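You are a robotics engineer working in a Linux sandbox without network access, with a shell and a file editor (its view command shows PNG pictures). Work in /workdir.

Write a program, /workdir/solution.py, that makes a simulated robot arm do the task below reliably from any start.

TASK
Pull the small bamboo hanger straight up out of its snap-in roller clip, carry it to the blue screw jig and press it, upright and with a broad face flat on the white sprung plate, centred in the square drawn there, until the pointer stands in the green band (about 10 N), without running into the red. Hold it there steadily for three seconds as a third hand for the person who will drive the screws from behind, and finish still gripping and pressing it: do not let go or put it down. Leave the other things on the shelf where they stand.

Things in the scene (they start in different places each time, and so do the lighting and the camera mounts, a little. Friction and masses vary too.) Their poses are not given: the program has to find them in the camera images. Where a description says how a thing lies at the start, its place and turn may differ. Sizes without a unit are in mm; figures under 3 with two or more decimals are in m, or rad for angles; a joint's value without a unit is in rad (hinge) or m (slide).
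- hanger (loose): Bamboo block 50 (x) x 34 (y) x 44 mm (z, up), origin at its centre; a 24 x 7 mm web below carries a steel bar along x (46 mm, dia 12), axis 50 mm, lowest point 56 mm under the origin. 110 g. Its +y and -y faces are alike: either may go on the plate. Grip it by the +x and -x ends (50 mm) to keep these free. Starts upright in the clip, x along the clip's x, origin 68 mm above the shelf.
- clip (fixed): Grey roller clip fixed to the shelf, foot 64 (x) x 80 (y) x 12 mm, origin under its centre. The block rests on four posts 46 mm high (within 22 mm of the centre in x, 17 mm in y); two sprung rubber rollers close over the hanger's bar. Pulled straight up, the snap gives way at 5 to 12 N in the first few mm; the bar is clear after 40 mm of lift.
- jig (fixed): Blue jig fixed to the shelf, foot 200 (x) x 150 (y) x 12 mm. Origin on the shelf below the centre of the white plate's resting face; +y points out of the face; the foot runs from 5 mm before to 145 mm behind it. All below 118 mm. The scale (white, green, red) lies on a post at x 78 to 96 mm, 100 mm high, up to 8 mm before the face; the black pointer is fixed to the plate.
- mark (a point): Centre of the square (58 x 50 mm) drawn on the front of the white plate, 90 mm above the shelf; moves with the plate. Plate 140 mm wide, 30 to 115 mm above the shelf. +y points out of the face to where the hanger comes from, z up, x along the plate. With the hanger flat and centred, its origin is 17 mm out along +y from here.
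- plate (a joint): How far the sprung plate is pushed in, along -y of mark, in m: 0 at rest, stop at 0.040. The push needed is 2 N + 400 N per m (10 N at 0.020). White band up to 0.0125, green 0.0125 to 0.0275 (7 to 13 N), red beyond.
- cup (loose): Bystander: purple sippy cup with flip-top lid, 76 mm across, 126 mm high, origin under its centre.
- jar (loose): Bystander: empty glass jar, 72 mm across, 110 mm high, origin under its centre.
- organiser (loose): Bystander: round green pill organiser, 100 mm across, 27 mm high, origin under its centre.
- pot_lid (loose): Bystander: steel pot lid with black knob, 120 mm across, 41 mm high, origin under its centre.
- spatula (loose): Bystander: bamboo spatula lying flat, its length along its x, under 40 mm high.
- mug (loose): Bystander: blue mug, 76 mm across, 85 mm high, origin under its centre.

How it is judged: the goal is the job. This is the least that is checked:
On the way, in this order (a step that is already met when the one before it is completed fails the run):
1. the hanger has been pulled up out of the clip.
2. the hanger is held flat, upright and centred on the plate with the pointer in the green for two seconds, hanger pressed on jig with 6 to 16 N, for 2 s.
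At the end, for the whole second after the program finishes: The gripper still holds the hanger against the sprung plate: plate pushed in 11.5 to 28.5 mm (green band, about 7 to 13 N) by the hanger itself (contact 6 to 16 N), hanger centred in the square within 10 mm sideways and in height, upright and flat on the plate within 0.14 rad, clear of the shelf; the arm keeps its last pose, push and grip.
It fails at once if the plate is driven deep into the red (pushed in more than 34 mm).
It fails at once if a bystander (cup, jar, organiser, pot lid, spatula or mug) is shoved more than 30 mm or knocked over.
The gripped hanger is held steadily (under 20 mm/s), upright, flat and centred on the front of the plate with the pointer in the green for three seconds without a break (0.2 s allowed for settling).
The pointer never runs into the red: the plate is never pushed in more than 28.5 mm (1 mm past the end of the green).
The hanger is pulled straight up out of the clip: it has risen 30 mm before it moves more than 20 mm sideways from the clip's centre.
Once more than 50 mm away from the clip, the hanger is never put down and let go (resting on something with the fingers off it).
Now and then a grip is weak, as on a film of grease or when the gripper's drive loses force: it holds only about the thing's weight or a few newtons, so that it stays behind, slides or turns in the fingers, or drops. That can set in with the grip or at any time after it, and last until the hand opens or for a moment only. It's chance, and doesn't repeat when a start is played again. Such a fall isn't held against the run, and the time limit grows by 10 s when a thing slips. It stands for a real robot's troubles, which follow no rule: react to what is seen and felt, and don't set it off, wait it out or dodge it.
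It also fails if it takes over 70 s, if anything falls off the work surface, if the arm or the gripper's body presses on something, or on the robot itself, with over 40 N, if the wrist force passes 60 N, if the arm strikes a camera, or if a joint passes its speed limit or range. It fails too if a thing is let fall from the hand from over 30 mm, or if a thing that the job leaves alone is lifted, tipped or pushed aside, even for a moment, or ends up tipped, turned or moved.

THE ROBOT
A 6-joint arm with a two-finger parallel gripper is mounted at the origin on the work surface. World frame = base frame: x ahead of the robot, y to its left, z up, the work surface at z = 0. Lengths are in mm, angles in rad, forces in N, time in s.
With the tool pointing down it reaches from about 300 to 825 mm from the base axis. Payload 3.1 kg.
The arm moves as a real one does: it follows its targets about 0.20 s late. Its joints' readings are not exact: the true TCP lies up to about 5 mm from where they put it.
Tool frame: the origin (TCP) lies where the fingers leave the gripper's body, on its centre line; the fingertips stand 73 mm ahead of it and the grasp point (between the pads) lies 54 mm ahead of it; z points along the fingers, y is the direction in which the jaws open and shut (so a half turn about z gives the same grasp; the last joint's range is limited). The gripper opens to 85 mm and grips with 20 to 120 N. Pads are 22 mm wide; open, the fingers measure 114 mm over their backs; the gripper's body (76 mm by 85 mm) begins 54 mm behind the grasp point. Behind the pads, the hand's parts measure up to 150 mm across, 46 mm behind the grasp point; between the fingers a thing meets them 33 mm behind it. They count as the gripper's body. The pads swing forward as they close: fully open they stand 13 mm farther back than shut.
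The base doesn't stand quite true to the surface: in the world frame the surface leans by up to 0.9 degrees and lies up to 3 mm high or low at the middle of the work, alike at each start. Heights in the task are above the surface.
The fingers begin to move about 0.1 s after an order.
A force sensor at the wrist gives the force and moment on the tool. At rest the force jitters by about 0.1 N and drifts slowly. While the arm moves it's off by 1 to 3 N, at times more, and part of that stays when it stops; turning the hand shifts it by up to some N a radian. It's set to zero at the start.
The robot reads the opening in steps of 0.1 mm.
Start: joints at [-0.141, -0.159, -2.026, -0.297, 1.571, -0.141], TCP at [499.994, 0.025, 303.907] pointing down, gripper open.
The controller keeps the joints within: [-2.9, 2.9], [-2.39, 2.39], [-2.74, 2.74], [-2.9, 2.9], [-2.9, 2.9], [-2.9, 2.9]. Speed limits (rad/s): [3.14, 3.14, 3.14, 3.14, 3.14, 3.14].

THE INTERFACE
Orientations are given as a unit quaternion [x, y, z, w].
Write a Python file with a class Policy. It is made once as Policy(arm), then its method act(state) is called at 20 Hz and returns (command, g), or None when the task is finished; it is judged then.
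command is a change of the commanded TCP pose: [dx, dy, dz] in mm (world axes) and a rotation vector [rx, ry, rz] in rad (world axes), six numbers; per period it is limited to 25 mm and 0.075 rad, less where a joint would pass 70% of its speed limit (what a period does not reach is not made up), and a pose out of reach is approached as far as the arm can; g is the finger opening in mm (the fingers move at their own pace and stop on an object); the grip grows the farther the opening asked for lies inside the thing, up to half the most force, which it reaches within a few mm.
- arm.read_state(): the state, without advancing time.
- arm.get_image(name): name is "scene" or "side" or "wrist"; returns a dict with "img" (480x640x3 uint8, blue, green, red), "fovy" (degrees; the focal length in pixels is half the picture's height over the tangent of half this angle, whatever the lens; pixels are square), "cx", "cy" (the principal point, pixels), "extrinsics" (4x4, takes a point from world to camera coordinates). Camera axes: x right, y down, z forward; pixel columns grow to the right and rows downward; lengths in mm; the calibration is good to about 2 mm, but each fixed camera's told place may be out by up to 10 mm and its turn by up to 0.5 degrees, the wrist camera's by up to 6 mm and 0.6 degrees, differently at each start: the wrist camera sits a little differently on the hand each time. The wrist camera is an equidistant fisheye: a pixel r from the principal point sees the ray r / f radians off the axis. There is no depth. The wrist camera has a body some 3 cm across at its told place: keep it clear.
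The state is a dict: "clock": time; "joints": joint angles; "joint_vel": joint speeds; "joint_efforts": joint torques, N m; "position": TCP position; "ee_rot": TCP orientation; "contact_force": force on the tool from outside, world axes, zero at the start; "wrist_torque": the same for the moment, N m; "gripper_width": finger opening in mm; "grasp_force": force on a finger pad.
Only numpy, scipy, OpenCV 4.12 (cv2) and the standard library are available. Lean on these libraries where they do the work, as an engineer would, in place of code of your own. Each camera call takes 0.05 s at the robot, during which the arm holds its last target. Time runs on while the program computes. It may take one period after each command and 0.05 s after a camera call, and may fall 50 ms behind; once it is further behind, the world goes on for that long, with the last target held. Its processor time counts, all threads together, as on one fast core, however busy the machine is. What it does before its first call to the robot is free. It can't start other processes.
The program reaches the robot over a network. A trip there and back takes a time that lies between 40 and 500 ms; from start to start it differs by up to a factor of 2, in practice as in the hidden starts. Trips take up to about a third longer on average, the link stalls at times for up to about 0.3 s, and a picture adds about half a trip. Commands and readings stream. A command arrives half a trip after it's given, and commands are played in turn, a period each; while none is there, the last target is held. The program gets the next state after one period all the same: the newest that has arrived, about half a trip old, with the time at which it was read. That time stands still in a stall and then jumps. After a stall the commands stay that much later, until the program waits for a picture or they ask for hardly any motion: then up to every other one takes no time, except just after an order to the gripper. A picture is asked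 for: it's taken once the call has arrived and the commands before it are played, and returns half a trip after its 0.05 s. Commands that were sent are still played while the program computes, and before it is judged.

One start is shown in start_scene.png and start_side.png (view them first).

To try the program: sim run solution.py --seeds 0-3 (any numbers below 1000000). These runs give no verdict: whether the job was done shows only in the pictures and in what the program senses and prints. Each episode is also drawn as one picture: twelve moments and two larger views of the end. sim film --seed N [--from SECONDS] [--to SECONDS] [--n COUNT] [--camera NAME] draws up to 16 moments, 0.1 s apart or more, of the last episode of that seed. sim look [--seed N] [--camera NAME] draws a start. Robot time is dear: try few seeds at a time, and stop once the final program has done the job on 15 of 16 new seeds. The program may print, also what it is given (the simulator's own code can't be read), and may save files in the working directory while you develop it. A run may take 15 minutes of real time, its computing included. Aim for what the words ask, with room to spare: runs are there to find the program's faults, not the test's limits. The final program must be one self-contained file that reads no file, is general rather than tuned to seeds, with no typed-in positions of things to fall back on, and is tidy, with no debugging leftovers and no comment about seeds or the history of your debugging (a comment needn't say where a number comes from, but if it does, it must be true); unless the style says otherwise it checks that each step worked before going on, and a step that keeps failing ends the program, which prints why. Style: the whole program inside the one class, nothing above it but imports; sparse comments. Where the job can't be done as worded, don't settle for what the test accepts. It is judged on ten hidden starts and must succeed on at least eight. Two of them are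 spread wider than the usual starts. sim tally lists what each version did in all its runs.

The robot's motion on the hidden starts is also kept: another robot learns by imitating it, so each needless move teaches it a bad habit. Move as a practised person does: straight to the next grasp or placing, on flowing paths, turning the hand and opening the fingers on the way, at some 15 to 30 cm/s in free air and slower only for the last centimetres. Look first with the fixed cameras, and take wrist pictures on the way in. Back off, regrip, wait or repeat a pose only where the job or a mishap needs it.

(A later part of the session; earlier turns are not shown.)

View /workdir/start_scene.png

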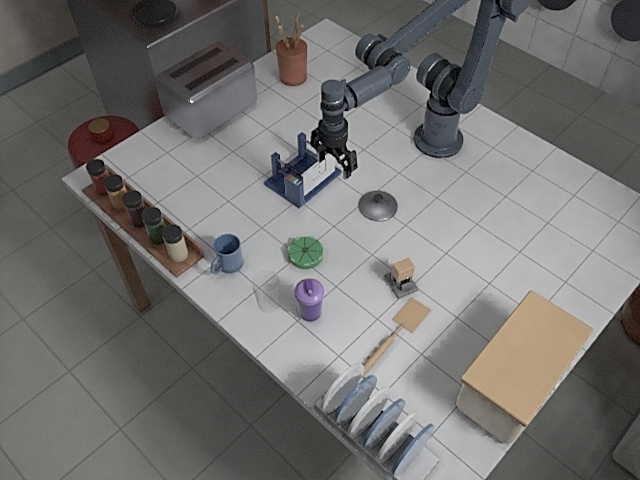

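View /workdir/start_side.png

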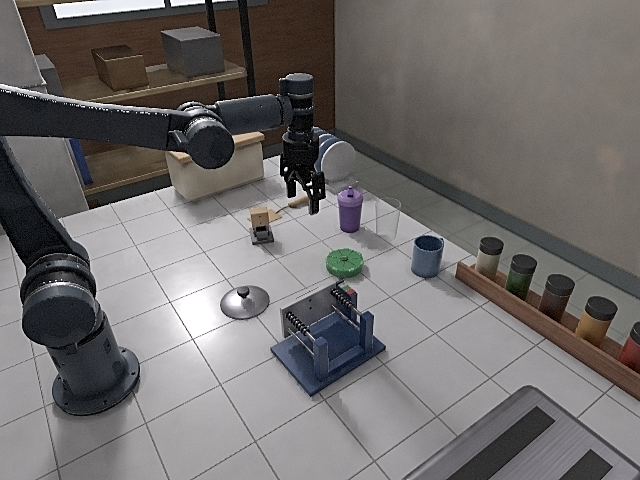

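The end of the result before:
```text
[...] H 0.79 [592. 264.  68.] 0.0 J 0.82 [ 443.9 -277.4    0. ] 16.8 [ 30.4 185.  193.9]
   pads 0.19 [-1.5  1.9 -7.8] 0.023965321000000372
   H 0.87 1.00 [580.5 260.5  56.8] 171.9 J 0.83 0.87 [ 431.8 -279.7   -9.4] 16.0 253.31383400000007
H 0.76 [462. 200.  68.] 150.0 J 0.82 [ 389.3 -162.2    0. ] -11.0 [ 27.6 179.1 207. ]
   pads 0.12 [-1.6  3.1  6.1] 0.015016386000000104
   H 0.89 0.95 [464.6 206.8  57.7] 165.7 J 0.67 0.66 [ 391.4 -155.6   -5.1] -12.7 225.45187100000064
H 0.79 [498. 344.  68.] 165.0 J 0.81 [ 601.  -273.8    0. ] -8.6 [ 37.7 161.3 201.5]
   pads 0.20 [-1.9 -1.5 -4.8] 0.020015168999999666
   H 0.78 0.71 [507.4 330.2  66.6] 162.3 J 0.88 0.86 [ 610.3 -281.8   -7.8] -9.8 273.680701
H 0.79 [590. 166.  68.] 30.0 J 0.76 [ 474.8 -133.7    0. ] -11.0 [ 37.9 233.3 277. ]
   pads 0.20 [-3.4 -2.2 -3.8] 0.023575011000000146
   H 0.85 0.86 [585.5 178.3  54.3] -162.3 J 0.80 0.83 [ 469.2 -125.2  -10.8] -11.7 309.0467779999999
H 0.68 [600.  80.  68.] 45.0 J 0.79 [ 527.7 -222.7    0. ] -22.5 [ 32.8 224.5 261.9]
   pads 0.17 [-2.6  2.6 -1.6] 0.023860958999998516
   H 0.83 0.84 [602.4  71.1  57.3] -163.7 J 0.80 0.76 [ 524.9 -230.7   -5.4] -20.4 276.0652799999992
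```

```bash
cd /workdir; mkdir -p rec; cp vis.py proto.py; cat >> proto.py <<'E'

    def __init__(self, arm):
        self.arm=arm; self.script=self.job(); self.log=[]; self.shots=[]; self.opening=85
        cv2.setNumThreads(1); np.set_printoptions(precision=1,suppress=True,linewidth=150)
    def act(self,state):
        self.state=state
        if hasattr(self,'q'): self.log.append((state,self.q.copy(),self.opening))
        r=next(self.script,None)
        if r is None:
            import pickle
            pickle.dump((self.log,self.shots),open('/workdir/rec/p_%d.pkl'%self.tag,'wb'))
        return r
    def tool(self,q):
        return self.pose(q[:3],(0,0,q[3]))@self.pose(rotvec=(0,q[4],0))@np.diag([1.,-1,-1,1])@self.pose((0,0,-54))
    def measured(self):
        return self.pose(self.state['position'],Rotation.from_quat(self.state['ee_rot']).as_rotvec())
    def step(self,q):
        a,b=self.tool(self.q),self.tool(q); self.q=q
        return np.r_[b[:3,3]-a[:3,3],cv2.Rodrigues(b[:3,:3]@a[:3,:3].T)[0].ravel()],self.opening
    def move(self,*legs):
        steps=[];q=self.q
        for g,v in legs:
            d=np.array(g)-q;n=max(1,int(np.ceil(max(np.linalg.norm(d[:3])/v,np.linalg.norm(d[3:])/1.35)/.05)));steps+=[d/n]*n;q=q+d
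        k=np.hanning(11)[1:-1];k/=k.sum()
        for d in np.array([np.convolve(c,k) for c in np.array(steps).T]).T: yield self.step(self.q+d)
    def wait(self,t):
        for _ in range(int(t/.05)): yield self.step(self.q)
    def look(self,name):
        s=self.arm.get_image('wrist'); v=self.develop(s,True); T=np.linalg.inv(self.mount@v['E'])
        self.shots.append((name,s,self.arm.read_state(),self.mount,self.shift))
        v['E']=np.linalg.inv(T@self.pose(-self.shift)@self.mount); v['T']=T
        return v
    def job(self):
        fm=lambda T:'%s %.1f'%(T[:3,3],np.degrees(self.yaw(T)))
        V=[self.develop(self.arm.get_image(n),False) for n in ('scene','side')]
        _,H=self.find_hanger(V);_,J=self.find_jig(V)
        w=self.develop(self.arm.get_image('wrist'),True); self.state=self.arm.read_state(); T=self.measured()
        self.mount=np.linalg.inv(w['E']@T); self.shift,_=self.calibrate(w); self.tag=int(H[0,3])
        self.q=np.r_[T[:3,3]-(0,0,54),0,0]
        y=(self.yaw(H)+np.pi/2)%np.pi-np.pi
        yield from self.move((np.r_[H[:2,3],135,y,0],250))
        v=self.look('hover')
        s,H=self.search(v,self.SEATED,'hanger',self.turns(self.moved(H,(0,0,-10)),np.arange(0,np.pi,np.pi/12)),24,4,8)[0]
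        H,q=self.fit(v,self.BLOCK,H,(10,10,10,0,0,.2),(12,6,3)); print('hover',fm(H),s,q)
        yield from self.wait(.6)
        v=self.look('hover2');H,q=self.fit(v,self.BLOCK,H,(10,10,10,0,0,.2),(12,6,3)); print('hover2',fm(H),s,q)
        bias=v['T'][:3]@(0,0,54,1)-self.q[:3];print(bias)
        y=(self.yaw(H)+np.pi/2)%np.pi-np.pi
        g=np.r_[H[:3,3]+(0,0,3)-bias,y,0]
        yield from self.move((g+(0,0,40,0,0),150),(g,100))
        yield from self.wait(.2)
        v=self.look('open')
        self.opening=42
        yield from self.wait(1.2)
        v=self.look('closed')
        jy=self.yaw(J)-np.pi/2
        yield from self.move((g+(0,0,10,0,0),40),(g+(0,0,65,0,0),150),(np.r_[J[:3]@(0,77,122,1),jy,0],250))
        v=self.look('look')
        s,J=self.search(v,self.JIG,'blue',self.turns(self.moved(J,(0,0,-8)),np.linspace(-.1,.1,5)),24,4,15)[0]
        J,q=self.fit(v,self.JIG,J,(10,10,10,0,0,.1),(12,6,3)); print('look',fm(J),s,q)
        yield from self.wait(.6)
        v=self.look('look2');J,q=self.fit(v,self.JIG,J,(10,10,10,0,0,.1),(12,6,3)); print('look2',fm(J),s,q)
        bias=v['T'][:3]@(0,0,54,1)-self.q[:3];print(bias)
        at=lambda y:np.r_[J[:3]@(0,17+y,93,1)-bias,self.yaw(J)-np.pi/2,0]
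        yield from self.move((at(15),120),(at(-20),30))
        yield from self.wait(1)
        v=self.look('press')
        yield from self.wait(1)
E
sim run proto.py --seeds 0-1; ls rec pics
```

```text
seed 0: ran (17.84 s, 0.11 s of it while the program computed)
  peaks (forces smoothed over 0.04 s; joint_speed as a share of its limit): {'wrist_N': 8.93, 'joint_speed': 0.47}
  printed:
    hover [527.1 129.4  54.8] 147.4 0.8783649433403401 0.8571428571428571
    hover2 [526.6 129.2  55.2] 147.2 0.8783649433403401 0.8888888888888888
    [2.6 1.6 7.9]
    look [ 617.2 -203.1   -7.5] -23.1 0.808915805389155 0.8922305764411027
    look2 [ 616.4 -202.7   -6.6] -23.0 0.808915805389155 0.839622641509434
    [2.6 1.5 7.9]
seed 1: ran (17.46 s, 0.05 s of it while the program computed)
  peaks (forces smoothed over 0.04 s; joint_speed as a share of its limit): {'wrist_N': 8.97, 'joint_speed': 0.48}
  printed:
    hover [510.5 206.1  55. ] 31.1 0.8703499853203587 0.9183673469387755
    hover2 [510.6 205.8  55. ] 31.2 0.8703499853203587 0.9897959183673469
    [2.3 2.1 7.9]
    look [ 526.4 -224.7   -8.8] 1.4 0.7686707322659486 0.8512820512820513
    look2 [ 526.  -224.6   -7.9] 1.5 0.7686707322659486 0.8316831683168316
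    [2.6 1.5 8. ]
seed 0 drawn, picture: /workdir/pics/film_12_0.png
seed 1 drawn, picture: /workdir/pics/film_12_1.png
2 run
pics:
film_12_0.png
film_12_1.png
look_1.png
look_2.png
look_3.png
m_scene.png
m_side.png
m_wrist.png
z.png
z2.png

rec:
p_516.pkl
p_518.pkl
```

```bash
cd /workdir; cat > tl.py <<'E'
import pickle,sys,numpy as np,cv2
from scipy.spatial.transform import Rotation as R
np.set_printoptions(precision=1,suppress=True,linewidth=170)
log,shots=pickle.load(open(sys.argv[1],'rb'))
for st,q,g in log[::3]:
    M=R.from_quat(st['ee_rot']); C=R.from_euler('ZY',q[3:])*R.from_euler('x',np.pi)
    print('%.2f'%st['clock'],q[:3],st['position']+M.apply([0,0,54])-q[:3],np.degrees((M*C.inv()).as_rotvec()),'F',st['contact_force'],'g',g,'%.1f %.1f'%(st['gripper_width'],st['grasp_force']),'q6 %.2f'%st['joints'][5])
ims=[s[1]['img'] for s in shots if s[0] in('hover','open','closed','look','look2','press')]
cv2.imwrite('pics/z.png',np.vstack([np.hstack(ims[:3]),np.hstack(ims[3:6])]))
E
python3 tl.py rec/p_516.pkl
```

View /workdir/pics/z.png

View /workdir/pics/film_12_0.png

```text
1.21 [497.4  -1.4 242. ] [-1.1  0.2 -0. ] [ 0.3  1.1 -0.2] F [ 0.  -0.1 -0.8] g 85 85.4 0.0 q6 -0.14
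1.36 [497.8   1.1 239.8] [-1.5 -2.3  2.1] [0.3 1.1 2.5] F [-0.1 -0.2 -0.8] g 85 85.4 0.0 q6 -0.14
1.51 [499.    9.3 232.8] [ -2.6 -10.6   9.2] [ 0.4  1.1 11.4] F [ 0.1 -0.1 -0.7] g 85 85.4 0.0 q6 -0.14
1.68 [500.6  20.  223.7] [ -3.4 -20.5  19.1] [ 0.4  0.8 21.8] F [-0.2 -0.4 -0.8] g 85 85.0 0.0 q6 -0.12
1.81 [502.2  30.8 214.5] [ -3.4 -28.6  29.8] [ 0.3  0.4 30.6] F [-0.1 -0.4 -1.2] g 85 85.0 0.0 q6 -0.07
1.98 [503.8  41.5 205.3] [ -2.5 -31.4  35. ] [ 0.2  0.1 33.6] F [ 1.2 -1.1 -0.5] g 85 85.0 0.0 q6 0.10
2.12 [505.4  52.3 196.2] [ -2.8 -33.5  36.8] [ 0.2  0.1 35.9] F [ 1.8 -1.4  0.1] g 85 85.0 0.0 q6 0.28
2.26 [507.  63. 187.] [ -2.8 -34.4  37.5] [ 0.2  0.1 36.9] F [ 3.6 -1.6  0.1] g 85 85.0 0.0 q6 0.48
2.42 [508.6  73.8 177.8] [ -2.6 -33.3  36.5] [ 0.2  0.1 35.7] F [ 4.2 -2.9 -1.2] g 85 85.0 0.0 q6 0.73
2.54 [510.2  84.6 168.6] [ -2.9 -35.7  38.6] [ 0.2  0.1 38.3] F [ 3.5 -4.1 -0.4] g 85 85.0 0.0 q6 0.90
2.70 [511.8  95.3 159.5] [ -2.8 -35.1  38. ] [ 0.2  0.1 37.6] F [ 5.  -4.6 -1.2] g 85 85.0 0.0 q6 1.14
2.83 [513.3 106.1 150.3] [ -2.9 -36.3  39.1] [ 0.2  0.1 38.9] F [ 5.5 -5.8 -0.6] g 85 85.0 0.0 q6 1.34
3.01 [514.9 116.4 141.4] [ -2.5 -34.2  37.2] [ 0.2  0.1 36.6] F [ 4.1 -9.  -0.4] g 85 85.0 0.0 q6 1.60
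3.18 [515.8 122.8 136. ] [ -1.5 -28.   31.9] [ 0.2  0.1 29.9] F [ 4.6 -9.8 -0.9] g 85 85.0 0.0 q6 1.86
3.33 [516. 124. 135.] [ -0.1 -19.1  24.2] [ 0.1  0.2 20.3] F [  4.9 -11.4  -0.9] g 85 85.0 0.0 q6 2.07
3.92 [516. 124. 135.] [2.8 0.5 8.3] [0.1 0.1 0.1] F [  2.3 -12.   -0.7] g 85 85.0 0.0 q6 2.46
4.08 [516. 124. 135.] [2.8 1.2 8.2] [0. 0. 0.] F [  2.4 -12.3  -0.5] g 85 85.0 0.0 q6 2.46
4.22 [516. 124. 135.] [2.5 1.4 7.8] [0. 0. 0.] F [  2.6 -12.1  -0.5] g 85 85.0 0.0 q6 2.46
4.81 [516.  124.  134.9] [2.6 1.6 8. ] [ 0.  0. -0.] F [  2.4 -12.2  -0.6] g 85 85.0 0.0 q6 2.46
4.92 [516.8 124.4 130.4] [ 1.7  1.2 12.5] [ 0.  -0.  -1.3] F [  2.4 -12.2  -0.7] g 85 85.0 0.0 q6 2.46
5.11 [519.5 125.6 115.8] [-0.9 -0.  27.1] [ 0.  -0.  -5.2] F [  2.3 -12.2  -0.6] g 85 85.0 0.0 q6 2.46
5.24 [522.5 127.   97.2] [-3.4 -1.4 44.8] [ 0.  -0.1 -9.7] F [  2.5 -12.5  -0.1] g 85 85.0 0.0 q6 2.46
5.38 [523.9 127.6  80.5] [-4.  -1.5 55.8] [  0.   -0.  -10.2] F [  2.4 -11.7  -0.3] g 85 85.0 0.0 q6 2.43
5.55 [524.  127.7  65.5] [-1.4 -0.3 55.9] [ 0.  -0.  -6.5] F [  2.9 -11.4   0.5] g 85 85.0 0.0 q6 2.36
5.71 [524.  127.7  54. ] [ 0.9  0.8 49.9] [-0.   0.  -2.7] F [  3.7 -12.1   0.1] g 85 85.0 0.0 q6 2.30
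5.86 [524.  127.7  50.5] [ 2.1  1.4 37.5] [-0.   0.1 -0.9] F [  3.5 -11.6  -0.5] g 85 85.0 0.0 q6 2.27
6.01 [524.  127.7  50.4] [ 2.4  1.5 22.9] [-0.   0.1 -0.3] F [  3.6 -10.8  -0.3] g 85 85.0 0.0 q6 2.26
6.60 [524.  127.7  50.4] [2.7 1.6 8.1] [ 0. -0. -0.] F [  3.5 -11.2  -0.4] g 42 85.0 0.0 q6 2.25
6.76 [524.  127.7  50.4] [2.6 1.6 8. ] [ 0. -0. -0.] F [  3.5 -11.1  -0.4] g 42 85.0 0.0 q6 2.25
6.92 [524.  127.7  50.4] [2.6 1.6 8. ] [ 0. -0.  0.] F [  3.4 -11.1  -0.4] g 42 80.5 0.0 q6 2.25
7.05 [524.  127.7  50.4] [2.6 1.6 7.9] [ 0. -0.  0.] F [  3.5 -11.1  -0.4] g 42 62.3 0.0 q6 2.25
7.21 [524.  127.7  50.4] [2.9 1.3 8.3] [-0.1 -0.1 -0. ] F [  3.9 -11.3  -0.2] g 42 49.4 63.2 q6 2.25
7.36 [524.  127.7  50.4] [2.9 1.3 8.2] [-0.1 -0.1 -0. ] F [  3.4 -11.2   0.6] g 42 49.4 63.1 q6 2.25
7.51 [524.  127.7  50.4] [2.9 1.3 8.2] [-0.1 -0.1 -0. ] F [  3.5 -11.1   0.1] g 42 49.4 63.1 q6 2.25
7.65 [524.  127.7  50.4] [2.9 1.4 8.2] [-0.1 -0.1 -0. ] F [  3.5 -11.2   0.3] g 42 49.4 63.1 q6 2.25
8.23 [524.  127.7  50.5] [2.9 1.3 8. ] [-0.1 -0.1 -0. ] F [  3.6 -11.1   0.3] g 42 49.4 63.1 q6 2.25
8.37 [524.  127.7  52.6] [2.9 1.3 6. ] [-0.1 -0.1 -0. ] F [  3.6 -11.2   0.2] g 42 49.4 63.1 q6 2.25
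8.53 [524.  127.7  57.6] [2.9 1.4 1. ] [-0.1 -0.1 -0. ] F [  3.5 -11.1   0.3] g 42 49.4 63.1 q6 2.25
8.66 [524.  127.7  68.9] [  2.9   1.3 -10.4] [-0.1 -0.1 -0. ] F [  3.5 -11.2   0.2] g 42 49.4 63.1 q6 2.25
8.83 [524.  127.7  87.9] [  1.5   1.7 -29.1] [ 0.   0.2 -0. ] F [  5.3 -10.8  -3.7] g 42 49.4 63.2 q6 2.25
8.98 [525.6 124.  106.3] [ -1.8   5.5 -42.2] [ 0.   0.5 -0.1] F [  4.9 -10.1  -3.6] g 42 49.4 62.9 q6 2.25
9.11 [534.1 104.1 115.2] [-10.4  26.2 -40. ] [-0.   0.4 -0.8] F [  2.9 -11.1  -2. ] g 42 49.4 62.9 q6 2.25
9.28 [548.   71.9 116.8] [-23.4  58.2 -21.7] [-0.   0.3 -2. ] F [  3.6 -11.4  -2. ] g 42 49.4 62.9 q6 2.25
9.41 [562.3  38.4 117.7] [-36.2  90.7  -9. ] [ 0.   0.2 -2.7] F [  3.1 -11.   -0.6] g 42 49.4 62.9 q6 2.24
9.58 [576.7   4.9 118.5] [-40.  102.    1.4] [ 0.   0.1 -3.2] F [  4.2 -10.6  -2. ] g 42 49.4 63.0 q6 2.18
9.71 [591.1 -28.6 119.4] [-42.8 111.6   6.9] [ 0.  -0.3 -3.6] F [  3.4 -10.8  -1.4] g 42 49.4 63.0 q6 2.12
9.88 [605.4 -62.1 120.3] [-40.7 107.3   8. ] [ 0.  -0.3 -3.5] F [  3.4 -10.9  -1.8] g 42 49.4 63.0 q6 2.03
10.03 [619.7 -95.4 121.1] [-40.4 107.4   8.2] [ 0.  -0.3 -3.5] F [ 4.3 -9.2 -2.6] g 42 49.4 63.0 q6 1.95
10.18 [ 630.7 -121.   121.8] [-36.7  99.8   8.4] [ 0.  -0.2 -3.1] F [ 3.7 -9.5 -1.7] g 42 49.4 63.0 q6 1.87
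10.32 [ 634.1 -128.9  122. ] [-26.2  76.2   9.1] [-0.  -0.2 -2.2] F [  4.6 -10.6  -1.8] g 42 49.4 63.0 q6 1.80
10.89 [ 634.2 -129.1  122. ] [1.7 2.5 8.6] [-0.2  0.  -0. ] F [  4.4 -10.2  -1.6] g 42 49.4 63.1 q6 1.66
11.05 [ 634.2 -129.1  122. ] [2.3 1.9 8.1] [-0.1  0.   0. ] F [  4.4 -10.1  -1.7] g 42 49.4 63.1 q6 1.66
11.19 [ 634.2 -129.1  122. ] [2.5 1.7 7.9] [-0.  0.  0.] F [  4.1 -10.1  -1.8] g 42 49.4 63.1 q6 1.66
11.31 [ 634.2 -129.1  122. ] [2.5 1.6 7.9] [-0.  0.  0.] F [  4.1 -10.2  -1.8] g 42 49.4 63.1 q6 1.66
11.86 [ 633.9 -130.4  120.7] [2.8 2.9 9.2] [-0.  0.  0.] F [  4.1 -10.   -1.7] g 42 49.4 63.1 q6 1.66
12.04 [ 632.7 -137.8  113.7] [ 4.1 10.3 16.2] [-0.   0.   0.1] F [  4.1 -10.1  -1.7] g 42 49.4 63.1 q6 1.66
12.19 [ 630.6 -149.8  102.2] [ 6.1 22.  27.5] [0.  0.  0.2] F [  4.4 -10.1  -1.4] g 42 49.4 63.1 q6 1.66
12.32 [ 628.4 -162.3   90.4] [ 7.6 32.3 36.6] [0.1 0.2 0.4] F [ 3.9 -9.6 -2. ] g 42 49.4 63.1 q6 1.65
12.48 [ 626.4 -172.7   81.4] [11.2 36.3 42.2] [-0.1 -0.2  0.5] F [ 4.5 -9.6 -0.7] g 42 49.4 63.1 q6 1.64
12.64 [ 624.6 -178.7   78.6] [10.5 33.3 32.6] [-0.  -0.1  0.6] F [ 3.9 -9.7 -1.5] g 42 49.4 63.1 q6 1.63
12.77 [ 622.9 -182.8   78.5] [10.  27.7 22.7] [-0.  -0.   0.5] F [ 4.  -9.8 -1.6] g 42 49.4 63.1 q6 1.62
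12.93 [ 621.2 -186.9   78.5] [ 8.  16.7 12.6] [ 0.  0. -0.] F [  4.4 -10.4  -2. ] g 42 49.4 63.1 q6 1.60
13.08 [ 619.4 -190.9   78.5] [6.3 9.  9.2] [-0.2  0.1 -0.5] F [  2.9 -15.4  -1.5] g 42 49.4 63.0 q6 1.59
13.21 [ 617.7 -194.9   78.5] [ 7.8 13.1  8.5] [-0.  -0.  -0.1] F [  4.4 -10.2  -1.6] g 42 49.4 63.0 q6 1.58
13.39 [ 616.  -198.9   78.5] [ 7.9 14.1  7.6] [0. 0. 0.] F [  4.4 -10.5  -1.5] g 42 49.4 63.0 q6 1.58
13.54 [ 614.3 -202.9   78.5] [ 9.2 18.4  7.1] [ 0.3 -0.1  0.3] F [  4.1 -10.1  -1.6] g 42 49.4 63.0 q6 1.57
13.70 [ 613.  -206.    78.5] [ 8.6 17.6  6.2] [0.4 0.  0.4] F [ 5.4 -6.4 -1.2] g 42 49.4 63.0 q6 1.56
13.83 [ 612.6 -207.    78.5] [ 7.1 13.7  5.9] [0.3 0.  0.4] F [ 5.9 -4.9 -0.3] g 42 49.4 63.0 q6 1.55
13.97 [ 612.6 -207.    78.5] [ 5.7 10.1  5.5] [0.3 0.  0.4] F [ 6.7 -3.2  0.6] g 42 49.4 63.1 q6 1.55
14.14 [ 612.6 -207.    78.5] [4.4 7.2 5.2] [0.4 0.  0.4] F [ 7.7 -2.   0.5] g 42 49.4 63.1 q6 1.54
14.29 [ 612.6 -207.    78.5] [4.  6.2 5.1] [0.4 0.1 0.4] F [ 8.  -1.8  0.7] g 42 49.4 63.2 q6 1.54
14.44 [ 612.6 -207.    78.5] [3.9 6.  5.1] [0.4 0.1 0.4] F [ 8.2 -1.8  0.6] g 42 49.4 63.2 q6 1.54
14.58 [ 612.6 -207.    78.5] [3.9 6.  5.1] [0.4 0.1 0.4] F [ 8.2 -1.8  0.5] g 42 49.4 63.2 q6 1.54
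14.73 [ 612.6 -207.    78.5] [3.9 6.  5.1] [0.4 0.1 0.4] F [ 8.2 -1.8  0.7] g 42 49.4 63.2 q6 1.54
14.88 [ 612.6 -207.    78.5] [3.9 6.  5.1] [0.4 0.1 0.4] F [ 8.1 -1.8  0.6] g 42 49.4 63.2 q6 1.54
15.45 [ 612.6 -207.    78.5] [3.9 6.  5.1] [0.4 0.1 0.4] F [ 8.2 -1.8  0.7] g 42 49.4 63.2 q6 1.54
15.57 [ 612.6 -207.    78.5] [3.9 6.  5.1] [0.4 0.1 0.4] F [ 8.1 -1.9  0.8] g 42 49.4 63.2 q6 1.54
15.72 [ 612.6 -207.    78.5] [3.9 6.  5.1] [0.4 0.1 0.4] F [ 8.2 -1.9  0.6] g 42 49.4 63.2 q6 1.54
15.88 [ 612.6 -207.    78.5] [3.9 6.  5.1] [0.4 0.1 0.4] F [ 8.2 -1.9  0.6] g 42 49.4 63.2 q6 1.54
16.03 [ 612.6 -207.    78.5] [3.9 6.  5.1] [0.4 0.1 0.4] F [ 8.2 -1.9  0.7] g 42 49.4 63.2 q6 1.54
16.19 [ 612.6 -207.    78.5] [3.9 6.  5.1] [0.4 0.1 0.4] F [ 8.2 -1.8  0.6] g 42 49.4 63.2 q6 1.54
```

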